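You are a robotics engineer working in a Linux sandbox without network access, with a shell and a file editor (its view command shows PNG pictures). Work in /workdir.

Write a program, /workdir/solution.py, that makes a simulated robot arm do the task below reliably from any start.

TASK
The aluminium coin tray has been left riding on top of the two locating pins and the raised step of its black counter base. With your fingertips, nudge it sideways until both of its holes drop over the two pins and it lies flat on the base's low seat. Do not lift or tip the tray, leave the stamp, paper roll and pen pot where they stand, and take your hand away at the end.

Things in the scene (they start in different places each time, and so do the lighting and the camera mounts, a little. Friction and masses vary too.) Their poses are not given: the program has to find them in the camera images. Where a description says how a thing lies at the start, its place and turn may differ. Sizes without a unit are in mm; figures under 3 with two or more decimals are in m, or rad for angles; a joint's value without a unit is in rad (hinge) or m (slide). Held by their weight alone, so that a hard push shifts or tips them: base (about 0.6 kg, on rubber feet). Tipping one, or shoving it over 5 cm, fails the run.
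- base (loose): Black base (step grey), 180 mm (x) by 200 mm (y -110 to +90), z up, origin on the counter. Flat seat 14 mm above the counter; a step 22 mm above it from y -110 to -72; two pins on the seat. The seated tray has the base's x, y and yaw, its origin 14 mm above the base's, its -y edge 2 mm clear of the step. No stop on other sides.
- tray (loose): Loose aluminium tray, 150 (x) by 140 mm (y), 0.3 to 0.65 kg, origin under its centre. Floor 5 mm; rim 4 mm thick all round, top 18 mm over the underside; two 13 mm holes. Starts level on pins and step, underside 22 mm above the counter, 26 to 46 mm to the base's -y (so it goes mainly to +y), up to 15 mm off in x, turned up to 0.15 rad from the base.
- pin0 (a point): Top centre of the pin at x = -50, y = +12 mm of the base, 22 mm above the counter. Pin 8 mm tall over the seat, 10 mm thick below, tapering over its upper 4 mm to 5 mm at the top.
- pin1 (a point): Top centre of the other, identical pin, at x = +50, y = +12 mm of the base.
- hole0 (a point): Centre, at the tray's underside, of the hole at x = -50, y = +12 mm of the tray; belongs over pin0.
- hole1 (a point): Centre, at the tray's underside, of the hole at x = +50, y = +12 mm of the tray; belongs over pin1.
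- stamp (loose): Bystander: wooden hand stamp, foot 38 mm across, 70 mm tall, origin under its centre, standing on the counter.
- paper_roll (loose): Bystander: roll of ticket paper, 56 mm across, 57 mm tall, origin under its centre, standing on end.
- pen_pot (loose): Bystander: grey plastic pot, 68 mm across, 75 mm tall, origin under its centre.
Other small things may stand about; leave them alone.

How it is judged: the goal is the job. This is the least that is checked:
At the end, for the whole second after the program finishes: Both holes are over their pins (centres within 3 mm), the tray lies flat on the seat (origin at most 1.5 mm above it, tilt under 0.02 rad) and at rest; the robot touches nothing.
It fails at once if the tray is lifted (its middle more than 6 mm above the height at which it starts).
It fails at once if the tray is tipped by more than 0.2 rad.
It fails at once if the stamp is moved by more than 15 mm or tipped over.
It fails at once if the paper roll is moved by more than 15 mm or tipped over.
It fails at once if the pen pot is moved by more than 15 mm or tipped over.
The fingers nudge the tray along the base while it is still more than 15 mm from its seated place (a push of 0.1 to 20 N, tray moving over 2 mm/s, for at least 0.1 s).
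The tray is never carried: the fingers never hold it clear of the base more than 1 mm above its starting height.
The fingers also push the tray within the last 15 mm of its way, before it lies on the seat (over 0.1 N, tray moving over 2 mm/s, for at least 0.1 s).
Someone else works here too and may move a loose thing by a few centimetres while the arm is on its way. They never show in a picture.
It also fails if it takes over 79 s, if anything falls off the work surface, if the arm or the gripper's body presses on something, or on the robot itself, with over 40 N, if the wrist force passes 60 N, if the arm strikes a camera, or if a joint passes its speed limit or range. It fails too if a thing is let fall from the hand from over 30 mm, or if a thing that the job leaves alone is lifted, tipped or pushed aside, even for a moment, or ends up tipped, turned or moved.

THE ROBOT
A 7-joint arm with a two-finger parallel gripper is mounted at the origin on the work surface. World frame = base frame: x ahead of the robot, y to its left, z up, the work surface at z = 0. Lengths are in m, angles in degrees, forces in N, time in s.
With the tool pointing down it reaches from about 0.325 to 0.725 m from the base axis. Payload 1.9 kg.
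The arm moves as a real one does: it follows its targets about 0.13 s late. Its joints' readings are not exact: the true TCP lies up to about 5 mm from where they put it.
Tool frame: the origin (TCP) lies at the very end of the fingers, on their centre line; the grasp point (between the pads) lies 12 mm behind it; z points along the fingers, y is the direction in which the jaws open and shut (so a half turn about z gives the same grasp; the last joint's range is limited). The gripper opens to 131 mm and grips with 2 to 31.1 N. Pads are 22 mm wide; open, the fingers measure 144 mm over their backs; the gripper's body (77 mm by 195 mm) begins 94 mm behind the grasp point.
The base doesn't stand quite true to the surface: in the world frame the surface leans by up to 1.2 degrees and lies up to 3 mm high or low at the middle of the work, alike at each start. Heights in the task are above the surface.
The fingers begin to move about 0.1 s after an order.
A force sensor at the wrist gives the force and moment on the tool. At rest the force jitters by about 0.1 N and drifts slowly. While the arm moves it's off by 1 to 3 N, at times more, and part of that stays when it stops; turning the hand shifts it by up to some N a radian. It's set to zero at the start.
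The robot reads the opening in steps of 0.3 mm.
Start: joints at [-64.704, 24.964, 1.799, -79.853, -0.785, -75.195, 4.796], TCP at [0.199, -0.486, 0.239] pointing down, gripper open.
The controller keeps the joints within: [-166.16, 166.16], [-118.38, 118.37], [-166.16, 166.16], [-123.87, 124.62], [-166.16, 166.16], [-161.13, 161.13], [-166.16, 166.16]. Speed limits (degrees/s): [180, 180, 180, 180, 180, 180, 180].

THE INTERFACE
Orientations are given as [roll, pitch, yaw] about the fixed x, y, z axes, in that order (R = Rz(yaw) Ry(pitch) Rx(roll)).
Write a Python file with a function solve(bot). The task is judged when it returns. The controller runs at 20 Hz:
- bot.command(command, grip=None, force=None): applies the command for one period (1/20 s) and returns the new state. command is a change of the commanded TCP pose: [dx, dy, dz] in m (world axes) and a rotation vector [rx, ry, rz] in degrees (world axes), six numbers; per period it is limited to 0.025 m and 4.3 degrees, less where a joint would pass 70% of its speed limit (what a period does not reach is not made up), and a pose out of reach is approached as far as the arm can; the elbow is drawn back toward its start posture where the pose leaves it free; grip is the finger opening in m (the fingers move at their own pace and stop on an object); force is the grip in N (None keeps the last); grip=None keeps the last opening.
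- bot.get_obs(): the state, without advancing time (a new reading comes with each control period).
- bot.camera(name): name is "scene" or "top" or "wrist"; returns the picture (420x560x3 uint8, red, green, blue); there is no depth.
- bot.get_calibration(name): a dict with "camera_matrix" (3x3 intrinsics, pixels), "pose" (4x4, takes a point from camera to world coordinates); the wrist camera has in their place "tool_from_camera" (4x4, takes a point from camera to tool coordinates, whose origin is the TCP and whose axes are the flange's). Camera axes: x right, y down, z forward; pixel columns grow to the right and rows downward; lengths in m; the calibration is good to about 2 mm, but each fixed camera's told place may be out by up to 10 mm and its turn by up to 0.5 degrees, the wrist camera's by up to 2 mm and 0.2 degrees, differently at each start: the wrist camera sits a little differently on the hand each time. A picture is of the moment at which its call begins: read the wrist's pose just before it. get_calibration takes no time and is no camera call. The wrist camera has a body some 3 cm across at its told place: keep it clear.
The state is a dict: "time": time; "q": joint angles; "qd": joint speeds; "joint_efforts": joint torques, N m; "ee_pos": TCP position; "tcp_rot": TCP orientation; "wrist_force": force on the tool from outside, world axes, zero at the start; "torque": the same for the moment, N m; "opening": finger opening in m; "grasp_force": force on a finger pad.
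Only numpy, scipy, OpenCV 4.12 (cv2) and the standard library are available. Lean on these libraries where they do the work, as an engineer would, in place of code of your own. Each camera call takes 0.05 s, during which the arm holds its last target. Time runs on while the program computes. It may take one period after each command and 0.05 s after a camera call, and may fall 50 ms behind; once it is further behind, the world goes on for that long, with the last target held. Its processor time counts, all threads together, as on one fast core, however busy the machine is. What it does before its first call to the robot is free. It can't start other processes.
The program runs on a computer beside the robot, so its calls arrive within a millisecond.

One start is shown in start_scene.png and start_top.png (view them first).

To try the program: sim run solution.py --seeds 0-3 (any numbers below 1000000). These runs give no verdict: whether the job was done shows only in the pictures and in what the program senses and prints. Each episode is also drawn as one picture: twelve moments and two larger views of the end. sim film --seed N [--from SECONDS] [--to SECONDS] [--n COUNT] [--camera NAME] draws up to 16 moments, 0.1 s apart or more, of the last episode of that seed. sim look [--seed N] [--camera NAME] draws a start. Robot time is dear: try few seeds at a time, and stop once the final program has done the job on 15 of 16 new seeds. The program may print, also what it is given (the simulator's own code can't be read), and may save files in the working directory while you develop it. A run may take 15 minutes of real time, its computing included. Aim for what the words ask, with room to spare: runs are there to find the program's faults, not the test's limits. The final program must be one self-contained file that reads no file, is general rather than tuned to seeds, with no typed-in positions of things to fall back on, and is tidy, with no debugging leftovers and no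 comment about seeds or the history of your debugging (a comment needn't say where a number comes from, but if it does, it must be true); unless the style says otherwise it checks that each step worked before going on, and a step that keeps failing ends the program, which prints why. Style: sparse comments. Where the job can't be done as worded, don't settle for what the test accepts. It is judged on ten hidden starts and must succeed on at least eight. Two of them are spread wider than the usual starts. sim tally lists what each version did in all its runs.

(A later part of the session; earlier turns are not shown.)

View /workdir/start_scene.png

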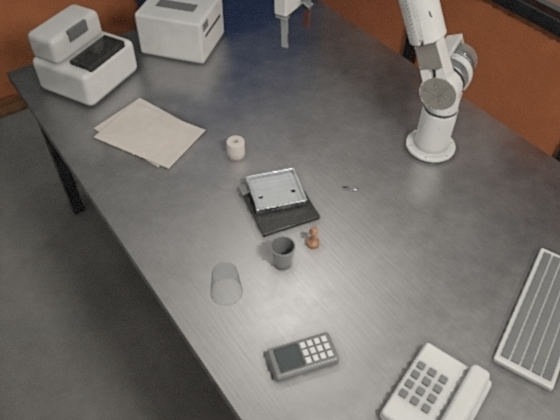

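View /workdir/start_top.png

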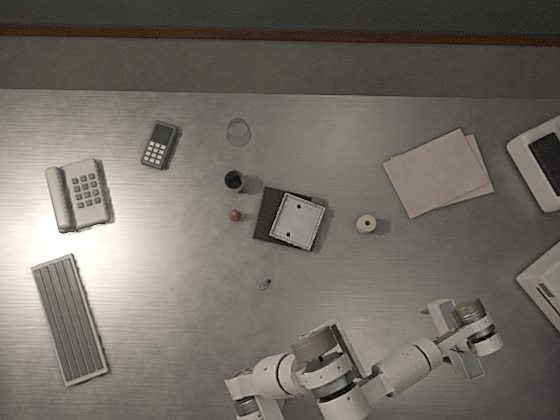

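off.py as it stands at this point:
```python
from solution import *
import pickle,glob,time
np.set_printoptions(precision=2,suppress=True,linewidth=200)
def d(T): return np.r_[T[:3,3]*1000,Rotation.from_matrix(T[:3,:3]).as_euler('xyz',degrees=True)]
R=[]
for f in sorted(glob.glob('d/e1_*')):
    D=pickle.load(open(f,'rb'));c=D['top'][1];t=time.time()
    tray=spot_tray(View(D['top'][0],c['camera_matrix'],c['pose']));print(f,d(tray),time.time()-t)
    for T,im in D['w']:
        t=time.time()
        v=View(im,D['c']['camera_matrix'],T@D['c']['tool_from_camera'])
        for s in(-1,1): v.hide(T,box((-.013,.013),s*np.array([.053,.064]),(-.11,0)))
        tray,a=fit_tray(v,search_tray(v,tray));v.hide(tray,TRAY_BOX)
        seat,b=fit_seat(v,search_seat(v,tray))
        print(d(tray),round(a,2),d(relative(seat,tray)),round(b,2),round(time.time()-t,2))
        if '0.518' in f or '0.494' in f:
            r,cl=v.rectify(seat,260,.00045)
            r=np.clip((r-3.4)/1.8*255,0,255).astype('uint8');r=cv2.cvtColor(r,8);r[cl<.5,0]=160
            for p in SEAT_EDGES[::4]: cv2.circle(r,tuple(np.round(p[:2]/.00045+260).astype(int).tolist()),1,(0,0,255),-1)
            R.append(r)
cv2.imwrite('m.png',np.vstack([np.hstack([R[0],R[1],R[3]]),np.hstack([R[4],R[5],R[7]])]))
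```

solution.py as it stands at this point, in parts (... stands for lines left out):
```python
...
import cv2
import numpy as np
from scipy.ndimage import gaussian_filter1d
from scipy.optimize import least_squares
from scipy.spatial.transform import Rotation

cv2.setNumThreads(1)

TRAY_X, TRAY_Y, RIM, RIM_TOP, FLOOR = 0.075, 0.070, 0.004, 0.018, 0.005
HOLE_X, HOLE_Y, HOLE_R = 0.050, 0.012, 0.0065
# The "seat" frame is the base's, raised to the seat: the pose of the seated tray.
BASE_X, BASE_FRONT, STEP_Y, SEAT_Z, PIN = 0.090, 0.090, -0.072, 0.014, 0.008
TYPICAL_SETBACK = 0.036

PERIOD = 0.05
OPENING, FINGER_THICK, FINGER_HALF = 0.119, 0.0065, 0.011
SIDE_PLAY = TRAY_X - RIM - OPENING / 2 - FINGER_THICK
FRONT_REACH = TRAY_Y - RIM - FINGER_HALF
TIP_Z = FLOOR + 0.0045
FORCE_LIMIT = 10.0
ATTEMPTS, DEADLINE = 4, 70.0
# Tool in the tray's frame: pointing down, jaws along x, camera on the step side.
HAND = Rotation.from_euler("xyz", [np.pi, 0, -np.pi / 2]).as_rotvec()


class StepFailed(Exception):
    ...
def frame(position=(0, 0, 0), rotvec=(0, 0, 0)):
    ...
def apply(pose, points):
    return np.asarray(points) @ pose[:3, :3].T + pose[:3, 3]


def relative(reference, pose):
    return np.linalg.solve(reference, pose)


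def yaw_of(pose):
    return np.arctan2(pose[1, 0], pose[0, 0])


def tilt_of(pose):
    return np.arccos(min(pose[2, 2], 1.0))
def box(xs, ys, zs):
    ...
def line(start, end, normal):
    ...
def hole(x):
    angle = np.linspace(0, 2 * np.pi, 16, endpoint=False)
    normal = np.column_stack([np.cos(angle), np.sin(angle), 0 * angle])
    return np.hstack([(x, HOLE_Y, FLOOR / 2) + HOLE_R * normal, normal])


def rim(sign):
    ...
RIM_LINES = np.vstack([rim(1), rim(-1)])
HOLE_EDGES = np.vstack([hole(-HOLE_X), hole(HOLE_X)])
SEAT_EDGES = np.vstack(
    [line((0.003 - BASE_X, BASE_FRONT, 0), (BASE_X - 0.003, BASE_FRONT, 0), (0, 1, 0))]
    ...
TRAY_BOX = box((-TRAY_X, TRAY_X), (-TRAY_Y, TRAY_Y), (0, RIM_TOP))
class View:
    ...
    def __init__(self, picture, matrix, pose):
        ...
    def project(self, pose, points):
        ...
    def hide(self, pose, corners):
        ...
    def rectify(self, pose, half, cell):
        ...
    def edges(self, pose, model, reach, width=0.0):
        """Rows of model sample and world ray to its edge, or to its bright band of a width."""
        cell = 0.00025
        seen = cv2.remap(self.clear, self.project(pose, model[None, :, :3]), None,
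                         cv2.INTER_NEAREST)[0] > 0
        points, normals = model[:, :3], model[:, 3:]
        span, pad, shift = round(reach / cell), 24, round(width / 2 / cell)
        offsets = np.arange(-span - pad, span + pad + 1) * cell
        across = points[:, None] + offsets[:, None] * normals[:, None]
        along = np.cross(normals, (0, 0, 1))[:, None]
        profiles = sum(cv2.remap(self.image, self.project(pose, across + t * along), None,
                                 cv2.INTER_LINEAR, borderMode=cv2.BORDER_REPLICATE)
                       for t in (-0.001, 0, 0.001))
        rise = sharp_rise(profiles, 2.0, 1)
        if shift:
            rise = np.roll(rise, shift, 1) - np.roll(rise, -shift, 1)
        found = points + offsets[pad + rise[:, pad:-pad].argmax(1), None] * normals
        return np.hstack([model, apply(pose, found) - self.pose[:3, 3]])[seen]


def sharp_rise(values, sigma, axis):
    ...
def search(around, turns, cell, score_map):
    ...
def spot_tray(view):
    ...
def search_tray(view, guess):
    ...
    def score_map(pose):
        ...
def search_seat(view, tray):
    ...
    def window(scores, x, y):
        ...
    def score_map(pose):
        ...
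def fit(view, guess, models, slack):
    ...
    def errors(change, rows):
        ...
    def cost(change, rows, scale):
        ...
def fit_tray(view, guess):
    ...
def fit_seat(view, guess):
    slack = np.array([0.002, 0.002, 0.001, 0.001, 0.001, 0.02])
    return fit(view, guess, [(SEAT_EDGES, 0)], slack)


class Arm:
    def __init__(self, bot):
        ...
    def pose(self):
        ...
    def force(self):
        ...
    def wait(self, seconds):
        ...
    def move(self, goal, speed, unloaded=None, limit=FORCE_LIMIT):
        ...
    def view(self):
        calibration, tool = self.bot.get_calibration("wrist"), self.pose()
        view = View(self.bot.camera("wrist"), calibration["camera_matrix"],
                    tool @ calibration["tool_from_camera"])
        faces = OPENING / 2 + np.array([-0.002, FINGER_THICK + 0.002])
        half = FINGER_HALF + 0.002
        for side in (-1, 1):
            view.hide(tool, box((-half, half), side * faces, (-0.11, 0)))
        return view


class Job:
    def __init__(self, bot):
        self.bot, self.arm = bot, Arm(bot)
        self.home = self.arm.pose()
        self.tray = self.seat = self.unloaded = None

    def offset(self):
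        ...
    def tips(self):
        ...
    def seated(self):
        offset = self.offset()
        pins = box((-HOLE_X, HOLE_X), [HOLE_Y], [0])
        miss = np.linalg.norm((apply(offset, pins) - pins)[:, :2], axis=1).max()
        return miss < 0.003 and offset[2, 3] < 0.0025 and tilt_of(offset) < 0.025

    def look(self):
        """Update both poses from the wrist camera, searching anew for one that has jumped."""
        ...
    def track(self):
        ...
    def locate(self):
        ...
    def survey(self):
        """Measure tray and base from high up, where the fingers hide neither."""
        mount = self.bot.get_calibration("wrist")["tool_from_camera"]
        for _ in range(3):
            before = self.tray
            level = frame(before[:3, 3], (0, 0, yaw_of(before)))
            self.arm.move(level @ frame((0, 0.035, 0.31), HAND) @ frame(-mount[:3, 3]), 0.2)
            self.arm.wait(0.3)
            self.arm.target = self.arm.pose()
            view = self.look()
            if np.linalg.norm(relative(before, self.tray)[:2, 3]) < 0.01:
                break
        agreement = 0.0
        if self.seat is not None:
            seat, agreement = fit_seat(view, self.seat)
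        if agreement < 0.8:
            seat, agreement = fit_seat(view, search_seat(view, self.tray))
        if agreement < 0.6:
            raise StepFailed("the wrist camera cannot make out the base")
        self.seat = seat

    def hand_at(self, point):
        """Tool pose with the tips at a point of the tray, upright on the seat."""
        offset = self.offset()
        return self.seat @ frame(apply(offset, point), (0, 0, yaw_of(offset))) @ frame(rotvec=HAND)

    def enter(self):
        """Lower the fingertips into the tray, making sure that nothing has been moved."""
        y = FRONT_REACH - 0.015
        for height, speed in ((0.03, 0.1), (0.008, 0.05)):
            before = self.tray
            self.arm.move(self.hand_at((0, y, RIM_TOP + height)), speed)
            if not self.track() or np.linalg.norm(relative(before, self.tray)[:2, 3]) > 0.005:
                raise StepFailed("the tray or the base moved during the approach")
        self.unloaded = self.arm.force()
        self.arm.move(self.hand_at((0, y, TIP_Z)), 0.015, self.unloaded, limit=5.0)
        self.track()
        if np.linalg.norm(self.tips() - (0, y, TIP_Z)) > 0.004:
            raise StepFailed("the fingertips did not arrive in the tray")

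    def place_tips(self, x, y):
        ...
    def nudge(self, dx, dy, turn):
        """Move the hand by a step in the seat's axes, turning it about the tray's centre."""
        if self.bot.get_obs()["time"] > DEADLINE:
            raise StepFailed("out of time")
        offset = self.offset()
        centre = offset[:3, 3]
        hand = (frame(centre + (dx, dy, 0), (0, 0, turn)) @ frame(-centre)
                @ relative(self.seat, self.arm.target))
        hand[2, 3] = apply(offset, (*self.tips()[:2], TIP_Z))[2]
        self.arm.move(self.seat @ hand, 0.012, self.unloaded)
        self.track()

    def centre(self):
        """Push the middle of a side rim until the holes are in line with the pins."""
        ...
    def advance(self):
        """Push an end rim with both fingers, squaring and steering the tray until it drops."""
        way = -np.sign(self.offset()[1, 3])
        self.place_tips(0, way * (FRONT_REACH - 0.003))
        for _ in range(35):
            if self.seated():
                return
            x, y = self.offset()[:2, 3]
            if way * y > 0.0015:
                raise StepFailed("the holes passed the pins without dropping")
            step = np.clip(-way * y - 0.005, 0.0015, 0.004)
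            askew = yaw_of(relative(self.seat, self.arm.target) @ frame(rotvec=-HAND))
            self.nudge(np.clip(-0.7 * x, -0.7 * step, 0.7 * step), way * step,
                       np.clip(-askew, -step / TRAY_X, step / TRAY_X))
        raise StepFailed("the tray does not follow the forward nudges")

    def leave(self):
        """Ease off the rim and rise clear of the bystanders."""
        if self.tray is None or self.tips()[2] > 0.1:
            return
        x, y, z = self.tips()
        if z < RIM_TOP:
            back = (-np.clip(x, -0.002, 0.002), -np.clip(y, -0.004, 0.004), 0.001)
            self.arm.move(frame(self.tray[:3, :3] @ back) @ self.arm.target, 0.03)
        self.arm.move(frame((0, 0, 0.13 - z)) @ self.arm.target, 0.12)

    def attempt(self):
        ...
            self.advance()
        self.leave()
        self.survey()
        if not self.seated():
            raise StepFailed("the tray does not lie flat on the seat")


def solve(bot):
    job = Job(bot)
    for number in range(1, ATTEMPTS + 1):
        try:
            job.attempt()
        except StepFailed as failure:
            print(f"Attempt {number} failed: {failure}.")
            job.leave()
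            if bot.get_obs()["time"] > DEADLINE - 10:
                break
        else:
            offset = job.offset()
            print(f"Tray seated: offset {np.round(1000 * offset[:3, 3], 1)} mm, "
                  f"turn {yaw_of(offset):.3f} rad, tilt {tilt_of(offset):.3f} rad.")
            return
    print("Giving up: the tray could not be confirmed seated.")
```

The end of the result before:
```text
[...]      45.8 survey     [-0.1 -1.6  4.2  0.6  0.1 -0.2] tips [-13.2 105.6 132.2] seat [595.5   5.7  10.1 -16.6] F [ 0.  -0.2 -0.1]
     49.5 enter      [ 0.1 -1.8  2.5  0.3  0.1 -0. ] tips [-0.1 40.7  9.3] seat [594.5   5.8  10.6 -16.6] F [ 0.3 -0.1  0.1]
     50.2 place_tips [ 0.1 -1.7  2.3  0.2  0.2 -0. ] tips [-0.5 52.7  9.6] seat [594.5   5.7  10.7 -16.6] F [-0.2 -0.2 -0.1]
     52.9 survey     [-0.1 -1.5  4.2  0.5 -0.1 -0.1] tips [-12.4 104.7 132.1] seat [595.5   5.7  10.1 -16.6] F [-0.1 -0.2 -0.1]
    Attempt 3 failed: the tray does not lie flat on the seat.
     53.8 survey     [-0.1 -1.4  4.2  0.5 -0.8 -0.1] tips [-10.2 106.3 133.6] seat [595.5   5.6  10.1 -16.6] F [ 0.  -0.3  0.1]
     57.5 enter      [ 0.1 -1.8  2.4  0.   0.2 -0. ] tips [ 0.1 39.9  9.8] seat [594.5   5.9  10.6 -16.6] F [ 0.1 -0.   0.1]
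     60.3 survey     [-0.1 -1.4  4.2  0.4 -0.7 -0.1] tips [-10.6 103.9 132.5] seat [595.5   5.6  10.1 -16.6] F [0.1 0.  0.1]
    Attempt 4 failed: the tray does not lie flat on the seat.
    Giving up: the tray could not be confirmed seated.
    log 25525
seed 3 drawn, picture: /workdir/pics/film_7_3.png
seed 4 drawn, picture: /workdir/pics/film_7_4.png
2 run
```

```bash
cd /workdir; python3 -c "
import cv2,numpy as np,pickle,glob
L=pickle.load(open('d/r_48933.pkl','rb'))
E=[l['im'] for l in L if l['tag']=='extra']
S=[l['im'] for l in L if l['tag']=='survey']
N=[l['im'] for l in L if l['tag']=='nudge']
R=E+[S[0],S[1],N[19],N[12],N[13],N[14]]
cv2.imwrite('m.png',np.vstack([np.hstack(R[i:i+3]) for i in (0,3,6,9)])[...,::-1])
cv2.imwrite('m2.png',cv2.resize(N[13][:400,100:480],None,fx=4,fy=4,interpolation=cv2.INTER_CUBIC)[...,::-1])"
```

View /workdir/m.png

View /workdir/m2.png

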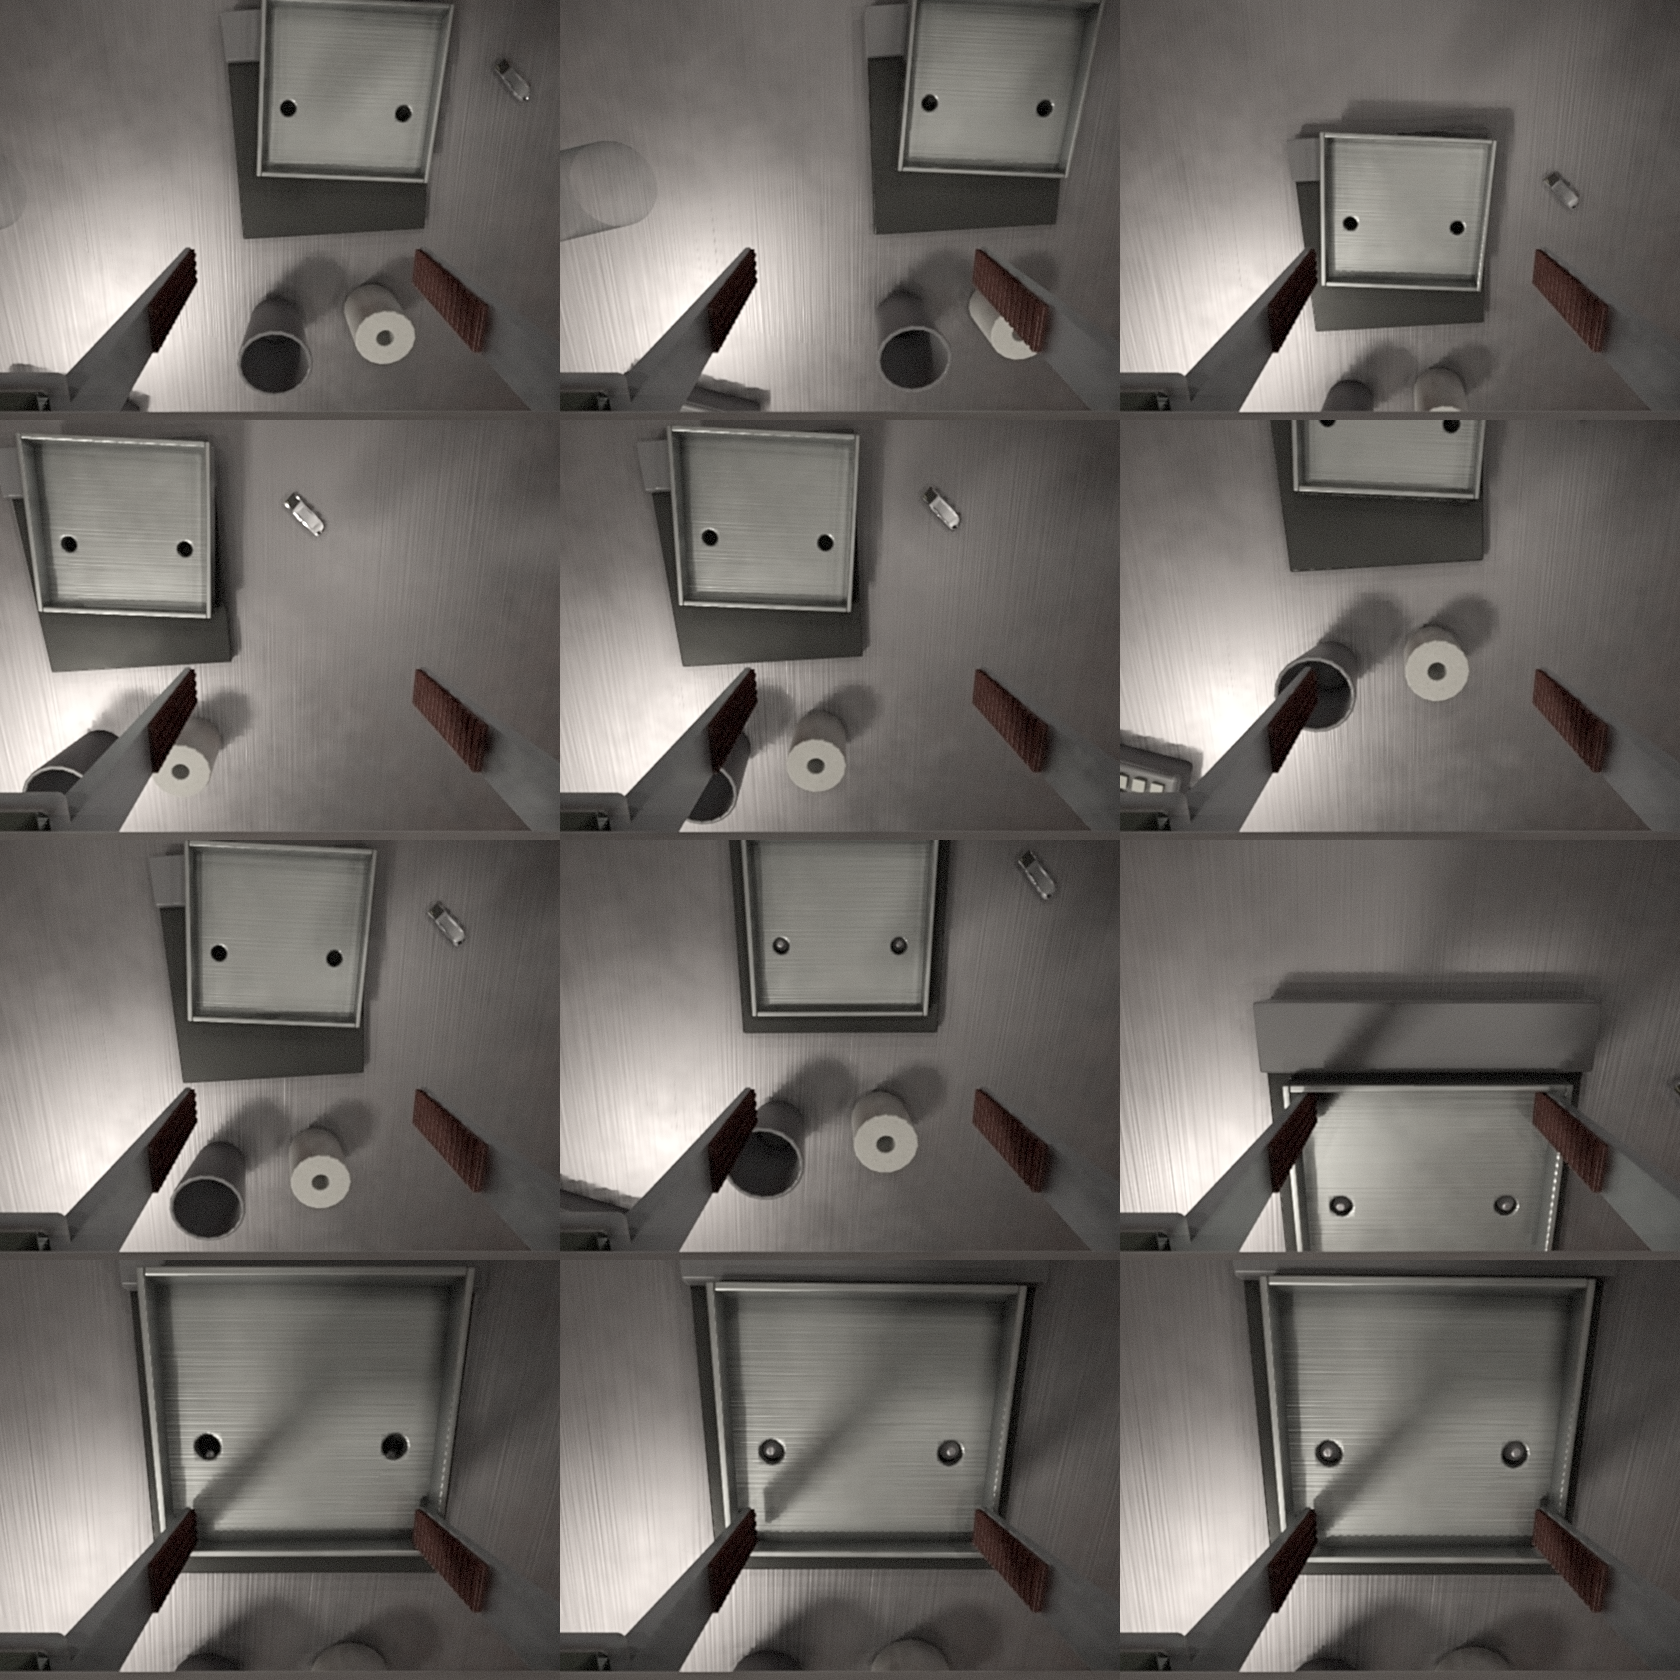

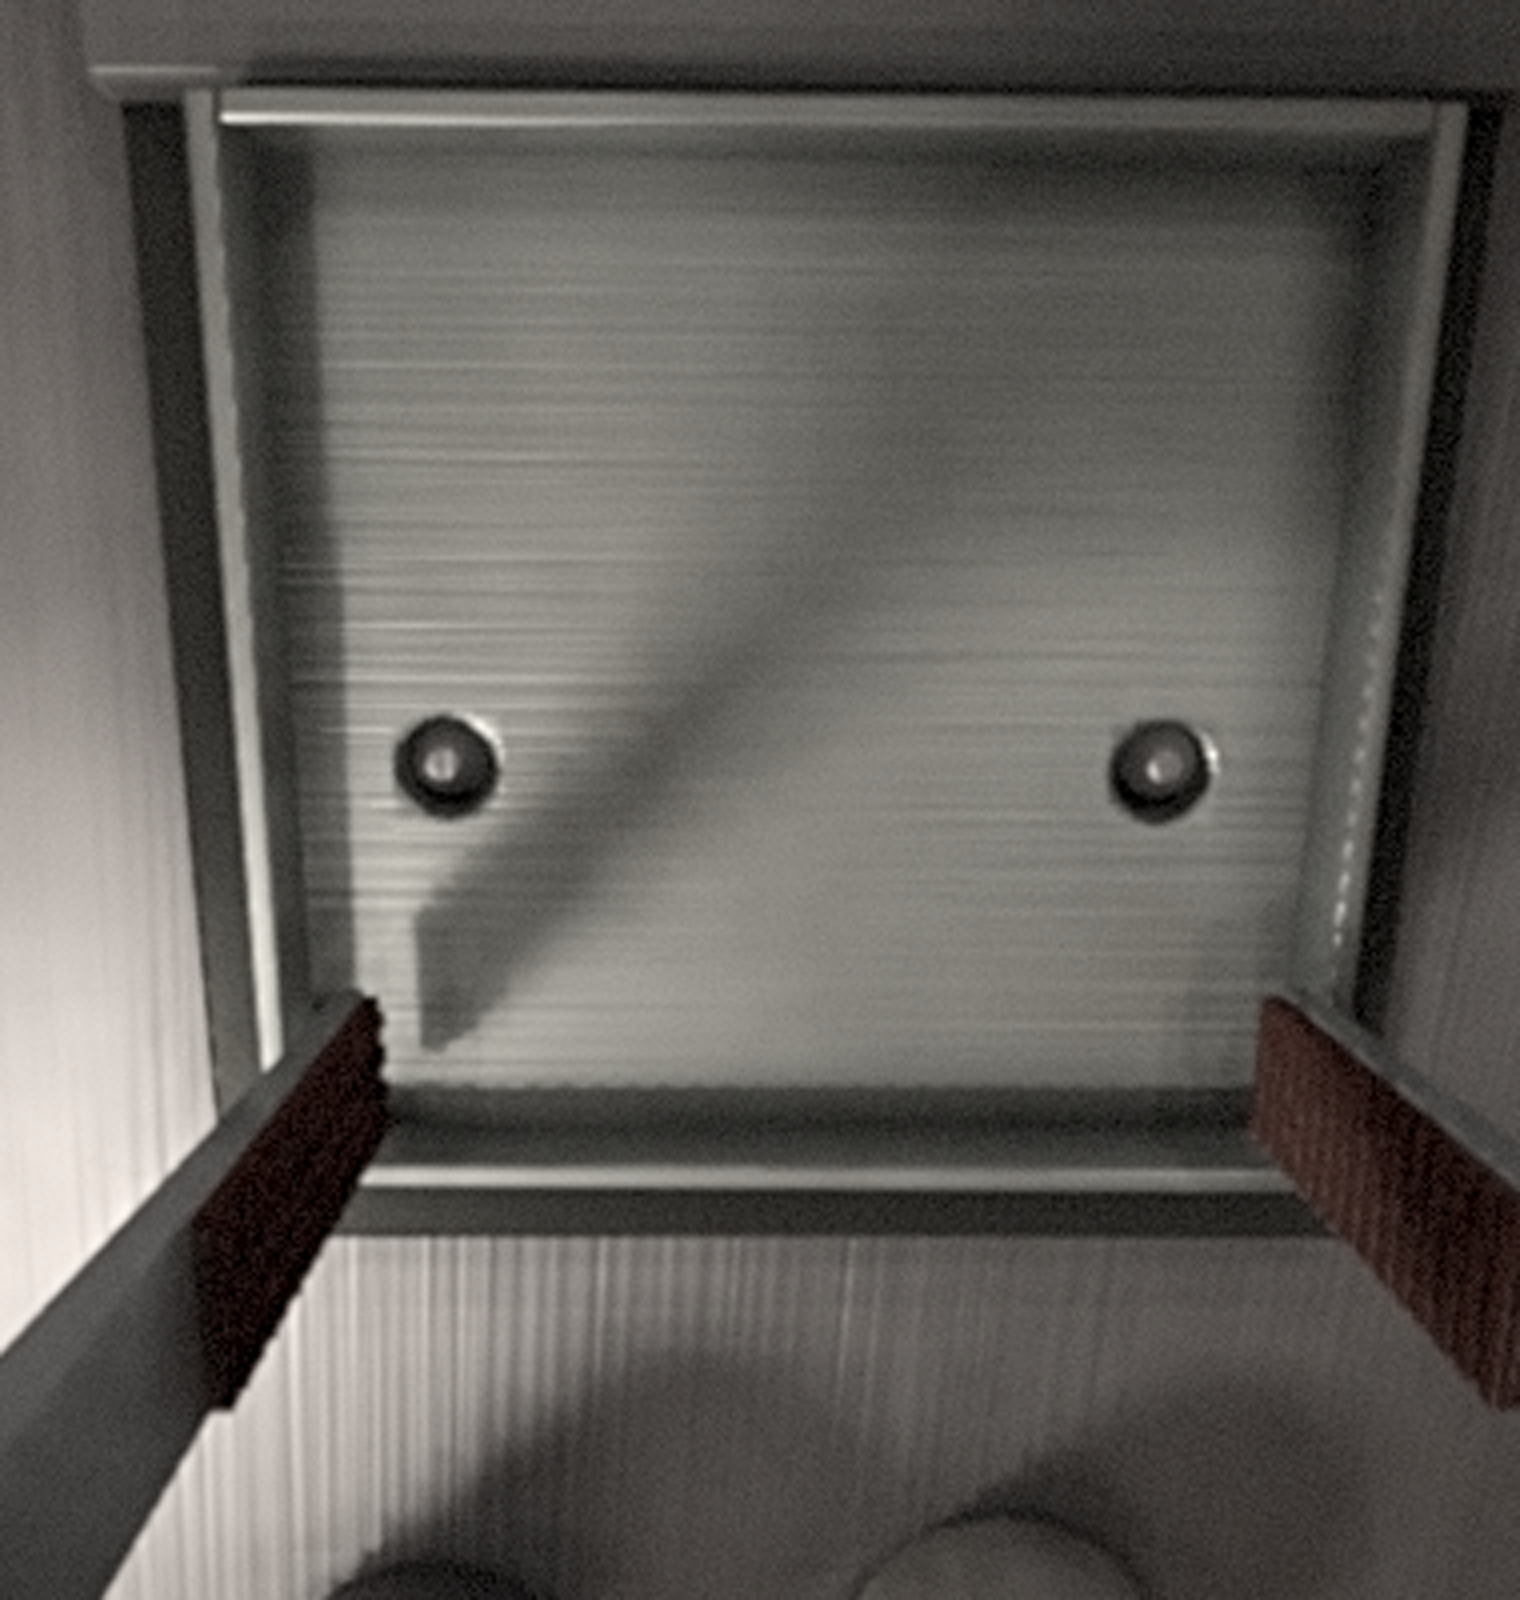

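```bash
cd /workdir; cat > cal.py <<'E'
from solution import *
import pickle,glob
np.set_printoptions(precision=3,suppress=True,linewidth=200)
def P(o): return frame(o['ee_pos'],Rotation.from_euler('xyz',o['tcp_rot'],degrees=True).as_rotvec())
for f in ('48933','25525'):
    L=pickle.load(open(f'd/r_{f}.pkl','rb'));V=[]
    for l in L:
        if not l['tag']: continue
        tray,seat=(l['tray'],l['seat']) if 'tray' in l else (tray,seat)
        if relative(seat,tray)[2,3]<.005: break
        T=P(l['o']);v=View(l['im'],l['c']['camera_matrix'],T@l['c']['tool_from_camera'])
        for s in(-1,1): v.hide(T,box((-.013,.013),s*np.array([.057,.068]),(-.11,0)))
        t,a=fit_tray(v,tray);r=[v.edges(t,RIM_LINES,.002,RIM),v.edges(t,HOLE_EDGES,.002)];v.hide(t,TRAY_BOX)
        s,b=fit_seat(v,seat);r.append(v.edges(s,SEAT_EDGES,.002))
        eye=relative(s,v.pose)[:3,3];r[2]=r[2][((eye-r[2][:,:3])*r[2][:,3:6]).sum(1)<0]
        V.append((v,t,relative(t,s),r))
    def res(x,free):
        g=x[:7]*free;out=[x[:7]*.01]
        for i,(v,t,rel,r) in enumerate(V):
            p=x[7+9*i:16+9*i]*1e-3;T=t@frame(p[:3],p[3:6]*10);S=T@frame((rel[0,3]+p[6],rel[1,3]+p[7],-PIN),(0,0,yaw_of(rel)+p[8]*10))
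            for k,(rows,Q) in enumerate(zip(r,(T,T,S))):
                c=rows[:,6:]@v.pose[:3,:3];c=c/c[:,2:];c[:,:2]*=1+g[0]*.01*(c[:,:2]**2).sum(1)[:,None]+g[1]*.01
                C=relative(Q,v.pose);ray=c@C[:3,:3].T;e=C[:3,3]
                z=rows[:,2]+1e-3*(0,g[5],0)[k]
                h=e+ray*((z-e[2])/ray[:,2])[:,None]
                out.append(((h-rows[:,:3])*rows[:,3:6]).sum(1)*1e3-g[2+k])
            out.append(p*10)
        return np.concatenate(out)
    for free in ([0]*7,[0,0,1,1,1,1,0],[1,0,1,1,1,1,0],[1,1,1,1,1,1,0]):
        s=least_squares(res,np.zeros(7+9*len(V)),args=(np.array(free),),loss='soft_l1',f_scale=.2,max_nfev=25)
        print(f,round(s.cost,1),'k1% f% rim holeR base holez',s.x[:6]); print('   z',np.round([V[i][1][2,3]*1e3+s.x[9+9*i] for i in range(len(V))],1))
E
OMP_NUM_THREADS=1 python3 cal.py
```

```text
48933 192.5 k1% f% rim holeR base holez [0. 0. 0. 0. 0. 0.]
   z [23.4 23.9 24.  23.7 25.2 24.2 26.5 23.6 23.4 23.5 23.4 23.4 23.5 23.6 23.6 23.7 23.8 23.7 23.4 23.4 23.5 23.4 23.2]
48933 96.1 k1% f% rim holeR base holez [ 0.     0.    -0.001 -0.226 -1.225  3.277]
   z [24.  24.1 23.9 23.7 25.2 24.9 23.9 23.5 23.3 23.4 23.4 23.3 23.4 23.6 23.6 23.7 23.7 23.6 23.4 23.4 23.4 23.4 23.2]
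48933 95.4 k1% f% rim holeR base holez [-0.458 -0.    -0.018 -0.224 -1.287  3.361]
   z [23.8 23.7 23.5 23.7 24.6 24.6 23.4 23.3 23.2 23.3 23.2 23.2 23.3 23.4 23.4 23.5 23.5 23.5 23.2 23.2 23.2 23.2 23. ]
48933 95.4 k1% f% rim holeR base holez [-0.423  0.226 -0.033 -0.223 -1.273  3.35 ]
   z [24.4 24.4 24.2 24.4 25.4 25.2 24.1 23.8 23.6 23.7 23.7 23.6 23.7 23.8 23.8 23.9 23.9 23.9 23.6 23.6 23.6 23.6 23.4]
25525 176.6 k1% f% rim holeR base holez [0. 0. 0. 0. 0. 0.]
   z [21.5 22.3 21.5 21.9 22.8 21.3 22.3 21.1 21.3 21.2 21.  21.6 21.2 21.3 21.2 21.1 21.3 21.  20.8 21.  20.7]
25525 94.8 k1% f% rim holeR base holez [ 0.     0.    -0.099  0.037 -1.221  2.81 ]
   z [22.7 23.1 22.9 22.4 23.2 22.3 22.6 21.5 21.5 21.5 21.2 21.5 21.2 21.5 21.4 21.3 21.4 21.1 21.  21.2 20.9]
25525 94.8 k1% f% rim holeR base holez [ 0.001 -0.    -0.099  0.037 -1.221  2.809]
   z [22.7 23.1 22.9 22.4 23.2 22.3 22.6 21.5 21.5 21.5 21.2 21.5 21.2 21.5 21.4 21.3 21.4 21.1 21.  21.2 20.9]
25525 93.2 k1% f% rim holeR base holez [-0.363 -2.263  0.054  0.034 -1.309  2.955]
   z [15.8 16.  15.4 15.2 16.2 15.1 16.2 17.1 17.  16.9 16.7 17.3 17.  17.3 17.2 17.1 17.2 16.9 16.8 17.  16.6]
```

```bash
cd /workdir; cat > prof.py <<'E'
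from solution import *
import pickle,glob
np.set_printoptions(precision=0,suppress=True,linewidth=250)
D=pickle.load(open('d/e1_0.518_0.004.pkl','rb'));tray=frame((.5285,-.0107,.0235),(0,0,.288))
for T,im in D['w'][1:]:
    v=View(im,D['c']['camera_matrix'],T@D['c']['tool_from_camera']);tray,a=fit_tray(v,tray)
    seat=tray@np.linalg.inv(frame((-.009,-.0355,.008),(0,0,-.028)))
    r,_=v.rectify(seat,240,.0005)
    for n,p in (('L',r[240+100:240+170,240-194:240-165].mean(0)[::-1]),('R',r[240-130:240+40,240+166:240+195].mean(0)),('Rstep',r[240-215:240-160,240+166:240+195].mean(0)),('F',r[240+166:240+195,140:340].mean(1))):
        print(n,round(p[0],2),(np.diff(p)*100).round().astype(int))
E
python3 prof.py
```

```text
L 4.86 [ 0  0  1  0  0  0  1  0  0  0  0  0 -1 -1 -2 -1  4 11 14 13  7  2  0 -1  0  0  1  1]
R 4.05 [ 1 -1 -1  2  7  8  6  3  2  2  4  7 10  8  5  3  2  1  0  0  0  0  0  0  0  0  0  0]
Rstep 4.64 [ 1  1  1  0  0  0  0  0 -1 -4 -9 -9 -6 -2  1  1  2  3  3  4  4  4  4  3  3  2  2  1]
F 4.41 [ 0  0  0  0  0  0 -1 -1 -2 -1  0  2  9 10 15 15  6  6  0  0  0  0  1  1  1  1  0  0]
L 4.94 [ 0  1  0  0  0  0  0  0  0  0  0  0  0 -1 -2 -3 -2  7 16 17 10  3  0  0  0  0  0 -3]
R 4.0 [ 1 -1 -1  1  6 13  9  5  3  3  4  5  7  6  5  3  2  1  0  0  0  0  0  0  0 -1  0  0]
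Rstep 4.46 [ 2  1  1  0  0  1  0  0  1  0 -2 -6 -5 -1  2  2  1  1  2  3  3  3  3  3  1  1  1  1]
F 4.4 [ 0  0  0  0  0  0  0  0  0 -1 -1 -1 -1  8 10 17 16  9  5  1  0 -1 -1  0  0  1  1  1]
L 4.98 [ 0  0 -1 -2 -3 -1 -1 -1 -1 -1 -1 -1 -1 -3 -4 -2  6 12  9  2 -1 -1 -3 -3 -2  0 -1 -3]
R 3.87 [-1 -1 -1  1 11 18 12  6  3  4  4  3  3  3  3  2  2  1  1  0  0  0  0  0  1  1  1  1]
Rstep 4.27 [ 1  2  1  1  0 -1  0  0  1  2  1 -1 -4  0  2  2  3  2  1  1  1  2  2  1  0  0  1  0]
F 4.39 [ 0  0  0  0  0  0  0 -1 -1  0 -2 -1  4 14 21 17 12  1 -1 -2 -1 -1  0  1  1  0  0  0]
```

```bash
cd /workdir; cat > patch.py <<'E'
s=open('solution.py').read()
def r(a,b):
    global s
    assert s.count(a)==1,a
    s=s.replace(a,b)
r('''BASE_X, BASE_FRONT, STEP_Y, SEAT_Z, PIN = 0.090, 0.090, -0.072, 0.014, 0.008
''','''STEP_Y, SEAT_Z, PIN = -0.072, 0.014, 0.008
# The seat's dark face is seen to end a little inside its true outline.
BASE_X = BASE_FRONT = 0.090 - 0.0012
''')
r('FLOOR + 0.0045','FLOOR + 0.0055')
r('FLOOR / 2)','FLOOR)')
r('''for t in (-0.001, 0, 0.001))''','''for t in np.linspace(-0.0016, 0.0016, 5))''')
r('''        found = points + offsets[pad + rise[:, pad:-pad].argmax(1), None] * normals
''','''        rise = rise[:, pad:-pad]
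        if not shift:
            # The innermost strong peak is the edge: a shadow may follow it.
            rise = (rise >= 0.6 * rise.max(1, keepdims=True)) & (rise >= np.roll(rise, -1, 1))
        found = points + offsets[pad + rise.argmax(1), None] * normals
''')
r('[0.002, 0.002, 0.001, 0.001, 0.001, 0.02]','[0.003, 0.003, 0.0001, 0.001, 0.001, 0.02]')
r('offset[2, 3] < 0.0025 and tilt_of(offset) < 0.025','offset[2, 3] < 0.003 and tilt_of(offset) < 0.03')
r('(0, 0.035, 0.31)','(0, -0.01, 0.27)')
r('''["tool_from_camera"]
        for _ in range(3):''','''["tool_from_camera"]
        seat, self.seat = self.seat, None
        for _ in range(3):''')
r('''        if self.seat is not None:
            seat, agreement = fit_seat(view, self.seat)
        if agreement < 0.8:''','''        if seat is not None:
            seat, agreement = fit_seat(view, seat)
        if agreement < 0.7:''')
r('''        if agreement < 0.6:
            raise''','''        if agreement < 0.5:
            raise''')
r('''        self.unloaded = self.arm.force()
''','''        offset = self.offset()
        if offset[1, 3] < -2 * HOLE_R:
            # Seen from this close, the riding tray gives the best measure of the seat's plane.
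            riding = frame((*offset[:2, 3], PIN), (0, 0, yaw_of(offset)))
            self.seat = self.tray @ np.linalg.inv(riding)
        self.unloaded = self.arm.force()
''')
r('''did not arrive in the tray")
''','''did not arrive in the tray")
        self.seat_at_entry = self.seat
''')
r('self.tray = self.seat = self.unloaded','self.tray = self.seat = self.seat_at_entry = self.unloaded')
r('''0.012, self.unloaded)
        self.track()
''','''0.012, self.unloaded)
        self.track()
        if distance(self.seat_at_entry, self.seat) > 0.004:
            raise StepFailed("the base has shifted")
''')
r('np.linalg.norm(relative(before, self.tray)[:2, 3]) < 0.01','distance(before, self.tray) < 0.01')
r('np.linalg.norm(relative(before, self.tray)[:2, 3]) > 0.005','distance(before, self.tray) > 0.005')
r('''def yaw_of''','''def distance(reference, pose):
    return np.linalg.norm(relative(reference, pose)[:2, 3])


def yaw_of''')
r('''            x, y = self.offset()[:2, 3]
''','''            if self.tips()[2] > TIP_Z + 0.004:
                self.place_tips(0, way * (FRONT_REACH - 0.003))
            x, y = self.offset()[:2, 3]
''')
r('''        if self.tray is None or self.tips()[2] > 0.1:''','''        if self.tray is None or self.tips()[2] > 0.08:''')
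r('0.13 - z','0.09 - z')
r(s[s.index('def solve'):],'''def solve(bot):
    job = Job(bot)
    outcome = "Giving up: the tray could not be confirmed seated."
    for number in range(1, ATTEMPTS + 1):
        try:
            job.attempt()
        except StepFailed as failure:
            print(f"Attempt {number} failed: {failure}.")
            job.leave()
            if bot.get_obs()["time"] > DEADLINE - 8:
                break
        else:
            offset = job.offset()
            outcome = (f"Tray seated: offset {np.round(1000 * offset[:3, 3], 1)} mm, "
                       f"turn {yaw_of(offset):.3f} rad, tilt {tilt_of(offset):.3f} rad.")
            break
    job.arm.move(job.home, 0.25)
    print(outcome)
''')
r('4, 70.0','5, 66.0')
open('solution.py','w').write(s)
E
python3 patch.py; python3 off.py; cat solution.py tail.py > dbg.py; sim run dbg.py --seeds 0-2
```

```text
d/e1_0.494_0.000.pkl [497.   0.  22.   0.   0.   0.] 0.14171743392944336
[499.04   5.93  23.87   0.17   0.    -2.48] 0.84 [-12.14 -35.96   7.99   0.    -0.    -5.9 ] 0.98 0.37
[498.73   5.84  23.54  -0.21  -0.13  -2.52] 0.88 [-12.16 -36.49   8.     0.    -0.    -6.  ] 1.0 0.36
[498.49   5.76  23.5   -0.28  -0.16  -2.46] 0.92 [-12.18 -36.51   8.    -0.    -0.    -5.96] 0.99 0.39
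[498.38   5.83  23.44  -0.26  -0.18  -2.45] 0.94 [-12.14 -36.32   8.    -0.    -0.    -5.94] 1.0 0.41
d/e1_0.518_0.004.pkl [518.72   6.37  22.     0.     0.    18.  ] 0.17267394065856934
[528.68 -10.74  23.99  -0.28   0.4   16.45] 0.95 [ -5.96 -36.64   8.     0.    -0.    -1.73] 0.96 0.38
[528.42 -10.75  23.4   -0.55   0.22  16.53] 0.99 [ -5.89 -37.11   7.99  -0.    -0.    -1.77] 0.99 0.38
[528.19 -10.73  23.26  -0.97   0.34  16.51] 0.96 [ -6.09 -37.64   7.99  -0.    -0.01  -1.72] 0.98 0.39
[527.91 -10.88  23.61  -0.7    0.39  16.62] 0.97 [ -6.04 -37.1    7.99  -0.    -0.    -1.58] 1.0 0.38
d/e1_0.574_-0.024.pkl [575.79 -24.91  22.     0.     0.   -18.  ] 0.10789251327514648
[587.4  -29.72  22.73  -0.74  -0.17 -22.16] 0.93 [  2.94 -38.03   8.    -0.     0.    -5.53] 0.97 0.29
[587.   -29.73  21.86  -0.74  -0.33 -22.19] 0.99 [  3.17 -38.28   8.     0.     0.    -5.45] 0.96 0.35
[586.67 -29.65  21.49  -0.96  -0.33 -22.08] 1.0 [  3.15 -38.62   8.     0.     0.    -5.49] 0.98 0.39
[586.61 -29.59  21.32  -0.89  -0.32 -22.08] 0.99 [  3.19 -38.42   8.     0.     0.    -5.51] 1.0 0.36
d/e1_0.622_-0.108.pkl [ 624.49 -108.03   22.      0.      0.    -18.  ] 0.12708473205566406
[ 621.4  -110.64   25.41   -0.66   -0.04  -24.03] 0.81 [  2.76 -29.77   8.02   0.     0.01  -7.63] 0.95 0.33
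[ 621.16 -110.53   24.33   -0.81   -0.21  -24.01] 0.88 [  2.88 -30.39   8.02  -0.     0.01  -7.65] 0.99 0.38
[ 621.03 -110.45   23.65   -0.65   -0.15  -23.98] 0.95 [  2.92 -30.56   8.    -0.     0.    -7.71] 1.0 0.39
[ 620.91 -110.39   23.54   -0.4    -0.24  -23.94] 0.95 [  2.87 -30.27   8.     0.    -0.    -7.61] 0.99 0.39
seed 0: ran (42.76 s, 0.86 s of it while the program computed)
  peaks (forces smoothed over 0.04 s; joint_speed as a share of its limit): {'wrist_N': 1.54, 'joint_speed': 0.4}
  printed:
      5.3 survey     [  9.4 -27.1   8.    0.    0.    4.1] tips [-17.3  59.3  95.8] seat [615.3 -15.2  15.9 -19.4] F [ 0.6 -0.6 -0.1]
      8.4 enter      [  9.4 -26.6   7.8  -0.1   0.2   4.2] tips [ 0.1 39.9 10.7] seat [614.5 -15.5  15.4 -19.5] F [ 0.3 -0.2  0. ]
      9.7 place_tips [  9.4 -26.7   7.8  -0.2   0.3   4.2] tips [-2.9  0.3 10.5] seat [614.3 -15.5  15.4 -19.5] F [ 0.1 -0.5 -0.2]
     10.4 nudge      [  6.7 -26.8   7.9  -0.1   0.1   3.9] tips [-3.9  0.1 10.4] seat [614.2 -15.4  15.4 -19.3] F [ 1.1 -0.6 -0.3]
     11.1 nudge      [  2.5 -26.4   8.   -0.1   0.2   4. ] tips [-3.9  0.1 10.3] seat [614.2 -15.4  15.4 -19.3] F [ 0.9 -0.3 -0.4]
     11.7 nudge      [  0.1 -26.5   8.2  -0.2   0.4   4.2] tips [-4.   0.  10.3] seat [614.2 -15.4  15.4 -19.3] F [ 0.8 -0.6 -0.5]
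     13.3 place_tips [ -0.2 -26.4   8.3  -0.1   0.2   4. ] tips [-0.1 51.3 10.3] seat [614.5 -15.1  15.4 -19.4] F [ 0.2 -0.5 -0. ]
     14.1 nudge      [  0.3 -24.8   8.2  -0.2   0.1   2.3] tips [ 1.  53.7 10.4] seat [614.4 -15.1  15.4 -19.4] F [-0.  -0.6 -0.1]
     14.8 nudge      [  2.7 -21.4   8.2  -0.    0.1   0.3] tips [ 1.1 54.5 10.4] seat [611.  -13.8  15.3 -19.4] F [ 0.3 -1.  -0.1]
    Attempt 1 failed: the base has shifted.
     17.8 survey     [  2.  -17.8   9.   -0.6   0.2  -0. ] tips [-13.   60.   92.6] seat [610.6 -13.1  15.3 -19.3] F [ 0.2 -0.2 -0. ]
     20.9 enter      [  0.5 -17.4   8.   -0.    0.1   0.3] tips [ 0.4 39.6 10.7] seat [611.1 -14.   15.4 -19.5] F [0.1 0.1 0. ]
     21.6 place_tips [  2.6 -17.6   8.    0.1  -0.    0.2] tips [-0.1 51.8 10.4] seat [609.2 -13.   15.4 -19.4] F [ 0.   0.3 -0.2]
     22.3 nudge      [  0.4 -16.9   8.    0.    0.    0.2] tips [-1.2 54.7 10.5] seat [611.1 -13.7  15.4 -19.5] F [ 0.  -0.5 -0.2]
     23.0 nudge      [  2.5 -13.    8.    0.2   0.   -0.1] tips [-1.2 54.8 10.4] seat [608.6 -12.6  15.4 -19.3] F [-0.2 -0.5 -0.2]
    Attempt 2 failed: the base has shifted.
     26.4 survey     [-5.  -8.8  8.   0.  -0.   0.1] tips [-12.7  60.2  92.9] seat [615.4 -14.6  15.9 -19.3] F [-0.1 -0.1 -0.1]
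     29.4 enter      [-5.2 -8.5  7.5  0.4  0.3  0.3] tips [ 0.4 39.7 10.7] seat [614.5 -14.8  15.9 -19.3] F [ 0.3 -0.2  0.1]
     30.8 place_tips [-5.4 -8.4  8.4 -0.5  0.1  0.4] tips [3.6 0.3 9.6] seat [614.1 -15.3  15.9 -19.6] F [0.3 0.3 0.2]
     31.5 nudge      [-4.3 -8.2  8.3 -0.5  0.1  0.4] tips [ 6.2 -0.2 10.7] seat [614.1 -15.4  15.9 -19.5] F [-0.5  0.3  0.7]
     32.2 nudge      [-0.3 -7.9  8.3 -0.6  0.1  0.4] tips [ 6.4 -0.3 10.4] seat [614.  -15.4  15.9 -19.6] F [-0.4  0.5  0.8]
     33.8 place_tips [ 2.7 -7.9  7.3 -0.1  0.1  0.4] tips [-0.9 50.7 11.1] seat [612.5 -13.9  15.9 -19.4] F [ 0.4  0.1 -0.1]
     34.5 nudge      [ 0.2 -8.1  7.4 -0.1  0.2  0.3] tips [-2.6 54.  10.5] seat [614.9 -14.6  15.9 -19.3] F [ 0.6 -0.2  0.1]
     35.1 nudge      [ 2.6 -6.3  7.2 -0.   0.1  0.1] tips [-2.6 54.7 10.5] seat [612.1 -13.6  15.8 -19.4] F [ 0.3 -0.7 -0.2]
     35.6 nudge      [-0.6 -3.2  6.2 -0.8  0.2  0. ] tips [-3.  54.1 12.2] seat [614.6 -14.4  15.9 -19.4] F [ 0.3 -0.3 -0. ]
    Attempt 3 failed: the base has shifted.
     38.4 survey     [ 0.6  1.5  0.5  0.  -0.1  0.2] tips [-12.3  59.8  92.7] seat [615.5 -14.5  15.9 -19.3] F [ 0.6 -0.4  0.1]
    Tray seated: offset [0.6 1.5 0.5] mm, turn 0.004 rad, tilt 0.003 rad.
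    log 6260
seed 1: ran (41.22 s, 0.87 s of it while the program computed)
  peaks (forces smoothed over 0.04 s; joint_speed as a share of its limit): {'wrist_N': 2.54, 'joint_speed': 0.33}
  printed:
      6.1 survey     [ -6.1 -37.3   8.   -0.   -0.   -1.7] tips [-13.6  61.1  93.2] seat [522.3  26.6  14.9  18.3] F [-0.3  0.   0.1]
      9.1 enter      [ -5.9 -37.2   7.8   0.2   0.1  -1.4] tips [-0.4 40.1 10.3] seat [521.8  26.1  15.   18.2] F [-0.1  0.1 -0.2]
     10.4 place_tips [ -6.1 -37.7   8.4  -0.5  -0.4  -1.5] tips [3.8 0.6 9.8] seat [521.4  26.   15.   18.1] F [ 0.1  0.  -0.3]
     11.1 nudge      [ -2.7 -37.3   7.4   0.3  -0.   -1.1] tips [ 3.9  0.2 11.1] seat [521.4  26.   15.   18.1] F [-0.6 -0.3 -1.3]
     11.7 nudge      [  0.6 -37.4   7.4   0.4  -0.3  -1.4] tips [ 3.8 -0.  10.7] seat [521.4  26.   15.   18. ] F [-1.3 -0.9  1.3]
     13.4 place_tips [  0.9 -37.    7.7   0.3  -0.1  -1.3] tips [-0.7 51.3 10.3] seat [521.8  26.2  15.   18.2] F [ 0.1 -0.1 -0.1]
     14.1 nudge      [  0.8 -36.3   7.7   0.2  -0.2  -0.7] tips [-2.3 54.1 10.5] seat [521.7  26.3  15.   18.2] F [-0.1 -1.1 -0.3]
     14.8 nudge      [  1.8 -32.4   8.    0.3  -0.2   0.1] tips [-2.5 54.8 10.3] seat [521.9  26.5  15.   18.3] F [ 0.7 -0.6 -0.6]
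     15.5 nudge      [  0.1 -28.7   7.8   0.1  -0.4   0.1] tips [-2.6 54.8 10.6] seat [521.7  26.6  15.   18.2] F [ 0.7 -0.9 -1.2]
     16.2 nudge      [  0.1 -24.9   7.8   0.1  -0.3   0.1] tips [-2.6 54.9 10.6] seat [521.8  26.5  15.   18.2] F [ 0.  -1.5  0. ]
     16.9 nudge      [  0.3 -20.7   7.8   0.   -0.3   0.1] tips [-2.6 54.8 10.6] seat [521.8  26.5  15.   18.1] F [ 0.4 -1.2  0.9]
     17.6 nudge      [  2.5 -16.8   7.7   0.1  -0.3  -0. ] tips [-2.7 54.8 10.6] seat [519.3  25.9  15.   18.1] F [ 0.7 -1.2  0.8]
     18.3 nudge      [  2.1 -12.6   8.1   0.   -0.3   0. ] tips [-2.5 54.8 10. ] seat [518.   25.4  15.   18.2] F [ 1.  -0.9  0.6]
    Attempt 1 failed: the base has shifted.
     21.6 survey     [-4.  -8.7  8.  -0.  -0.   0. ] tips [-14.   60.2  93.2] seat [522.4  26.9  15.5  18.1] F [ 0.2 -0.1 -0.3]
     24.6 enter      [-3.9 -8.2  7.9 -0.3  0.1  0.2] tips [ 0.  40.  10.5] seat [521.8  26.2  15.5  18.1] F [ 0.1 -0.3 -0. ]
     26.0 place_tips [-3.9 -8.1  8.1 -0.4  0.   0.2] tips [ 3.4  0.7 10.3] seat [521.6  25.5  15.5  18. ] F [ 0.3 -0.1 -0.2]
    Attempt 2 failed: the base has shifted.
     29.1 survey     [-1.  -8.5  7.8 -0.   0.1 -0.1] tips [-14.9  59.4  93.6] seat [522.1  26.6  15.5  18.1] F [ 0.3 -0.2 -0.5]
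     32.1 enter      [-1.1 -8.3  7.9 -0.2  0.1  0.1] tips [ 0.5 40.3 10.3] seat [521.8  26.2  15.5  18.1] F [-0.2 -0.1  0. ]
     32.8 place_tips [ 2.8 -8.5  7.6  0.3  0.1  0. ] tips [-0.3 52.2 10.3] seat [518.2  25.3  15.6  18.1] F [-0.2 -0.3  0.1]
     33.5 nudge      [-1.4 -8.   7.7  0.3 -0.   0.2] tips [-1.5 54.9 10.5] seat [521.8  26.5  15.5  18.1] F [ 0.5 -1.2 -0.6]
     34.1 nudge      [ 2.6 -4.6  7.5  0.   0.3  0.2] tips [-1.4 54.9 11.1] seat [518.1  25.4  15.6  18. ] F [-0.2 -1.2 -0.5]
     34.7 nudge      [ 3.2  3.4  6.2  0.8 -0.3 -0.1] tips [-6.3 48.8 11.2] seat [522.1  26.7  15.5  18.3] F [ 0.  -0.4  0. ]
    Attempt 3 failed: the holes passed the pins without dropping.
     37.0 survey     [ 0.4  1.3  0.   0.1 -0.2  0. ] tips [-10.6  62.9  99.4] seat [522.3  26.8  15.6  18.2] F [ 0.1 -0.6  0.1]
    Tray seated: offset [0.4 1.3 0. ] mm, turn 0.000 rad, tilt 0.004 rad.
    log 49221
seed 2: ran (24.72 s, 0.78 s of it while the program computed)
  peaks (forces smoothed over 0.04 s; joint_speed as a share of its limit): {'wrist_N': 2.07, 'joint_speed': 0.39}
  printed:
      5.2 survey     [  2.9 -30.7   8.    0.    0.   -7.7] tips [-17.6  61.3  96.1] seat [627.  -80.2  15.7 -16.3] F [ 0.1 -0.4  0.1]
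      8.3 enter      [  3.2 -30.4   7.9   0.1   0.   -7.5] tips [ 0.  39.9 10.4] seat [626.6 -80.3  15.2 -16.4] F [-0.2 -0.1  0.1]
      9.7 place_tips [  3.  -30.6   7.8  -0.1  -0.   -7.6] tips [-2.8  0.2 10.5] seat [626.6 -80.3  15.2 -16.4] F [-0.2  0.   0.1]
     10.3 nudge      [  2.  -30.6   7.8  -0.1  -0.   -7.3] tips [-4.3 -0.6 10.6] seat [626.6 -80.3  15.2 -16.4] F [ 0.9 -0.8 -0.7]
     10.8 nudge      [ -0.3 -30.3   7.7  -0.   -0.   -7.4] tips [-4.4 -0.4 10.6] seat [626.6 -80.3  15.2 -16.4] F [ 1.1 -0.7  0. ]
     12.5 place_tips [ -1.  -29.8   7.9   0.5   0.   -7.9] tips [ 0.3 51.3  9.7] seat [626.7 -80.1  15.2 -16.4] F [-0.  -0.4 -0.2]
     13.3 nudge      [ -1.2 -27.5   7.9   0.4  -0.1  -5.9] tips [-0.3 52.9 10.1] seat [626.8 -80.1  15.2 -16.4] F [-0.8 -0.6 -0.8]
     14.1 nudge      [ -0.1 -22.8   7.9   0.1  -0.1  -2.9] tips [-0.1 52.7 10.8] seat [626.8 -80.1  15.2 -16.4] F [-0.3 -0.8 -0.9]
     14.8 nudge      [  0.9 -19.9   8.    0.   -0.1  -1. ] tips [-0.4 53.8 10.6] seat [626.7 -80.1  15.2 -16.4] F [-0.8 -0.9  0.2]
     15.5 nudge      [  1.2 -16.9   8.1  -0.2  -0.   -0. ] tips [-0.4 54.2 10.7] seat [626.8 -79.9  15.2 -16.4] F [-0.2 -1.2  1.1]
     16.3 nudge      [  0.3 -12.5   8.   -0.2  -0.2  -0. ] tips [-0.6 54.2 10.3] seat [626.7 -80.   15.2 -16.4] F [ 0.2 -1.   0.7]
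     17.0 nudge      [-0.1 -8.9  7.8 -0.1 -0.3 -0.1] tips [-0.6 54.2 10.4] seat [626.8 -79.9  15.2 -16.4] F [-0.5 -1.3  0.4]
     17.7 nudge      [ 0.2 -5.1  7.8 -0.3 -0.4 -0.1] tips [-0.6 54.2 10.4] seat [626.8 -79.7  15.2 -16.4] F [-0.4 -1.1 -0.5]
     18.3 nudge      [-0.1  1.8  0.2  0.1 -0.3 -0.1] tips [-0.3 49.8 17.8] seat [626.8 -79.8  15.2 -16.4] F [0.1 0.2 0.3]
     20.5 survey     [ 0.1  1.9  0.7 -0.2 -0.1  0.1] tips [-12.7  60.2  92.6] seat [627.  -79.8  15.3 -16.4] F [-0.3 -0.3 -0.5]
    Tray seated: offset [0.1 1.9 0.7] mm, turn 0.002 rad, tilt 0.004 rad.
    log 62796
seed 0 drawn, picture: /workdir/pics/film_10_0.png
seed 1 drawn, picture: /workdir/pics/film_10_1.png
seed 2 drawn, picture: /workdir/pics/film_10_2.png
3 run
```

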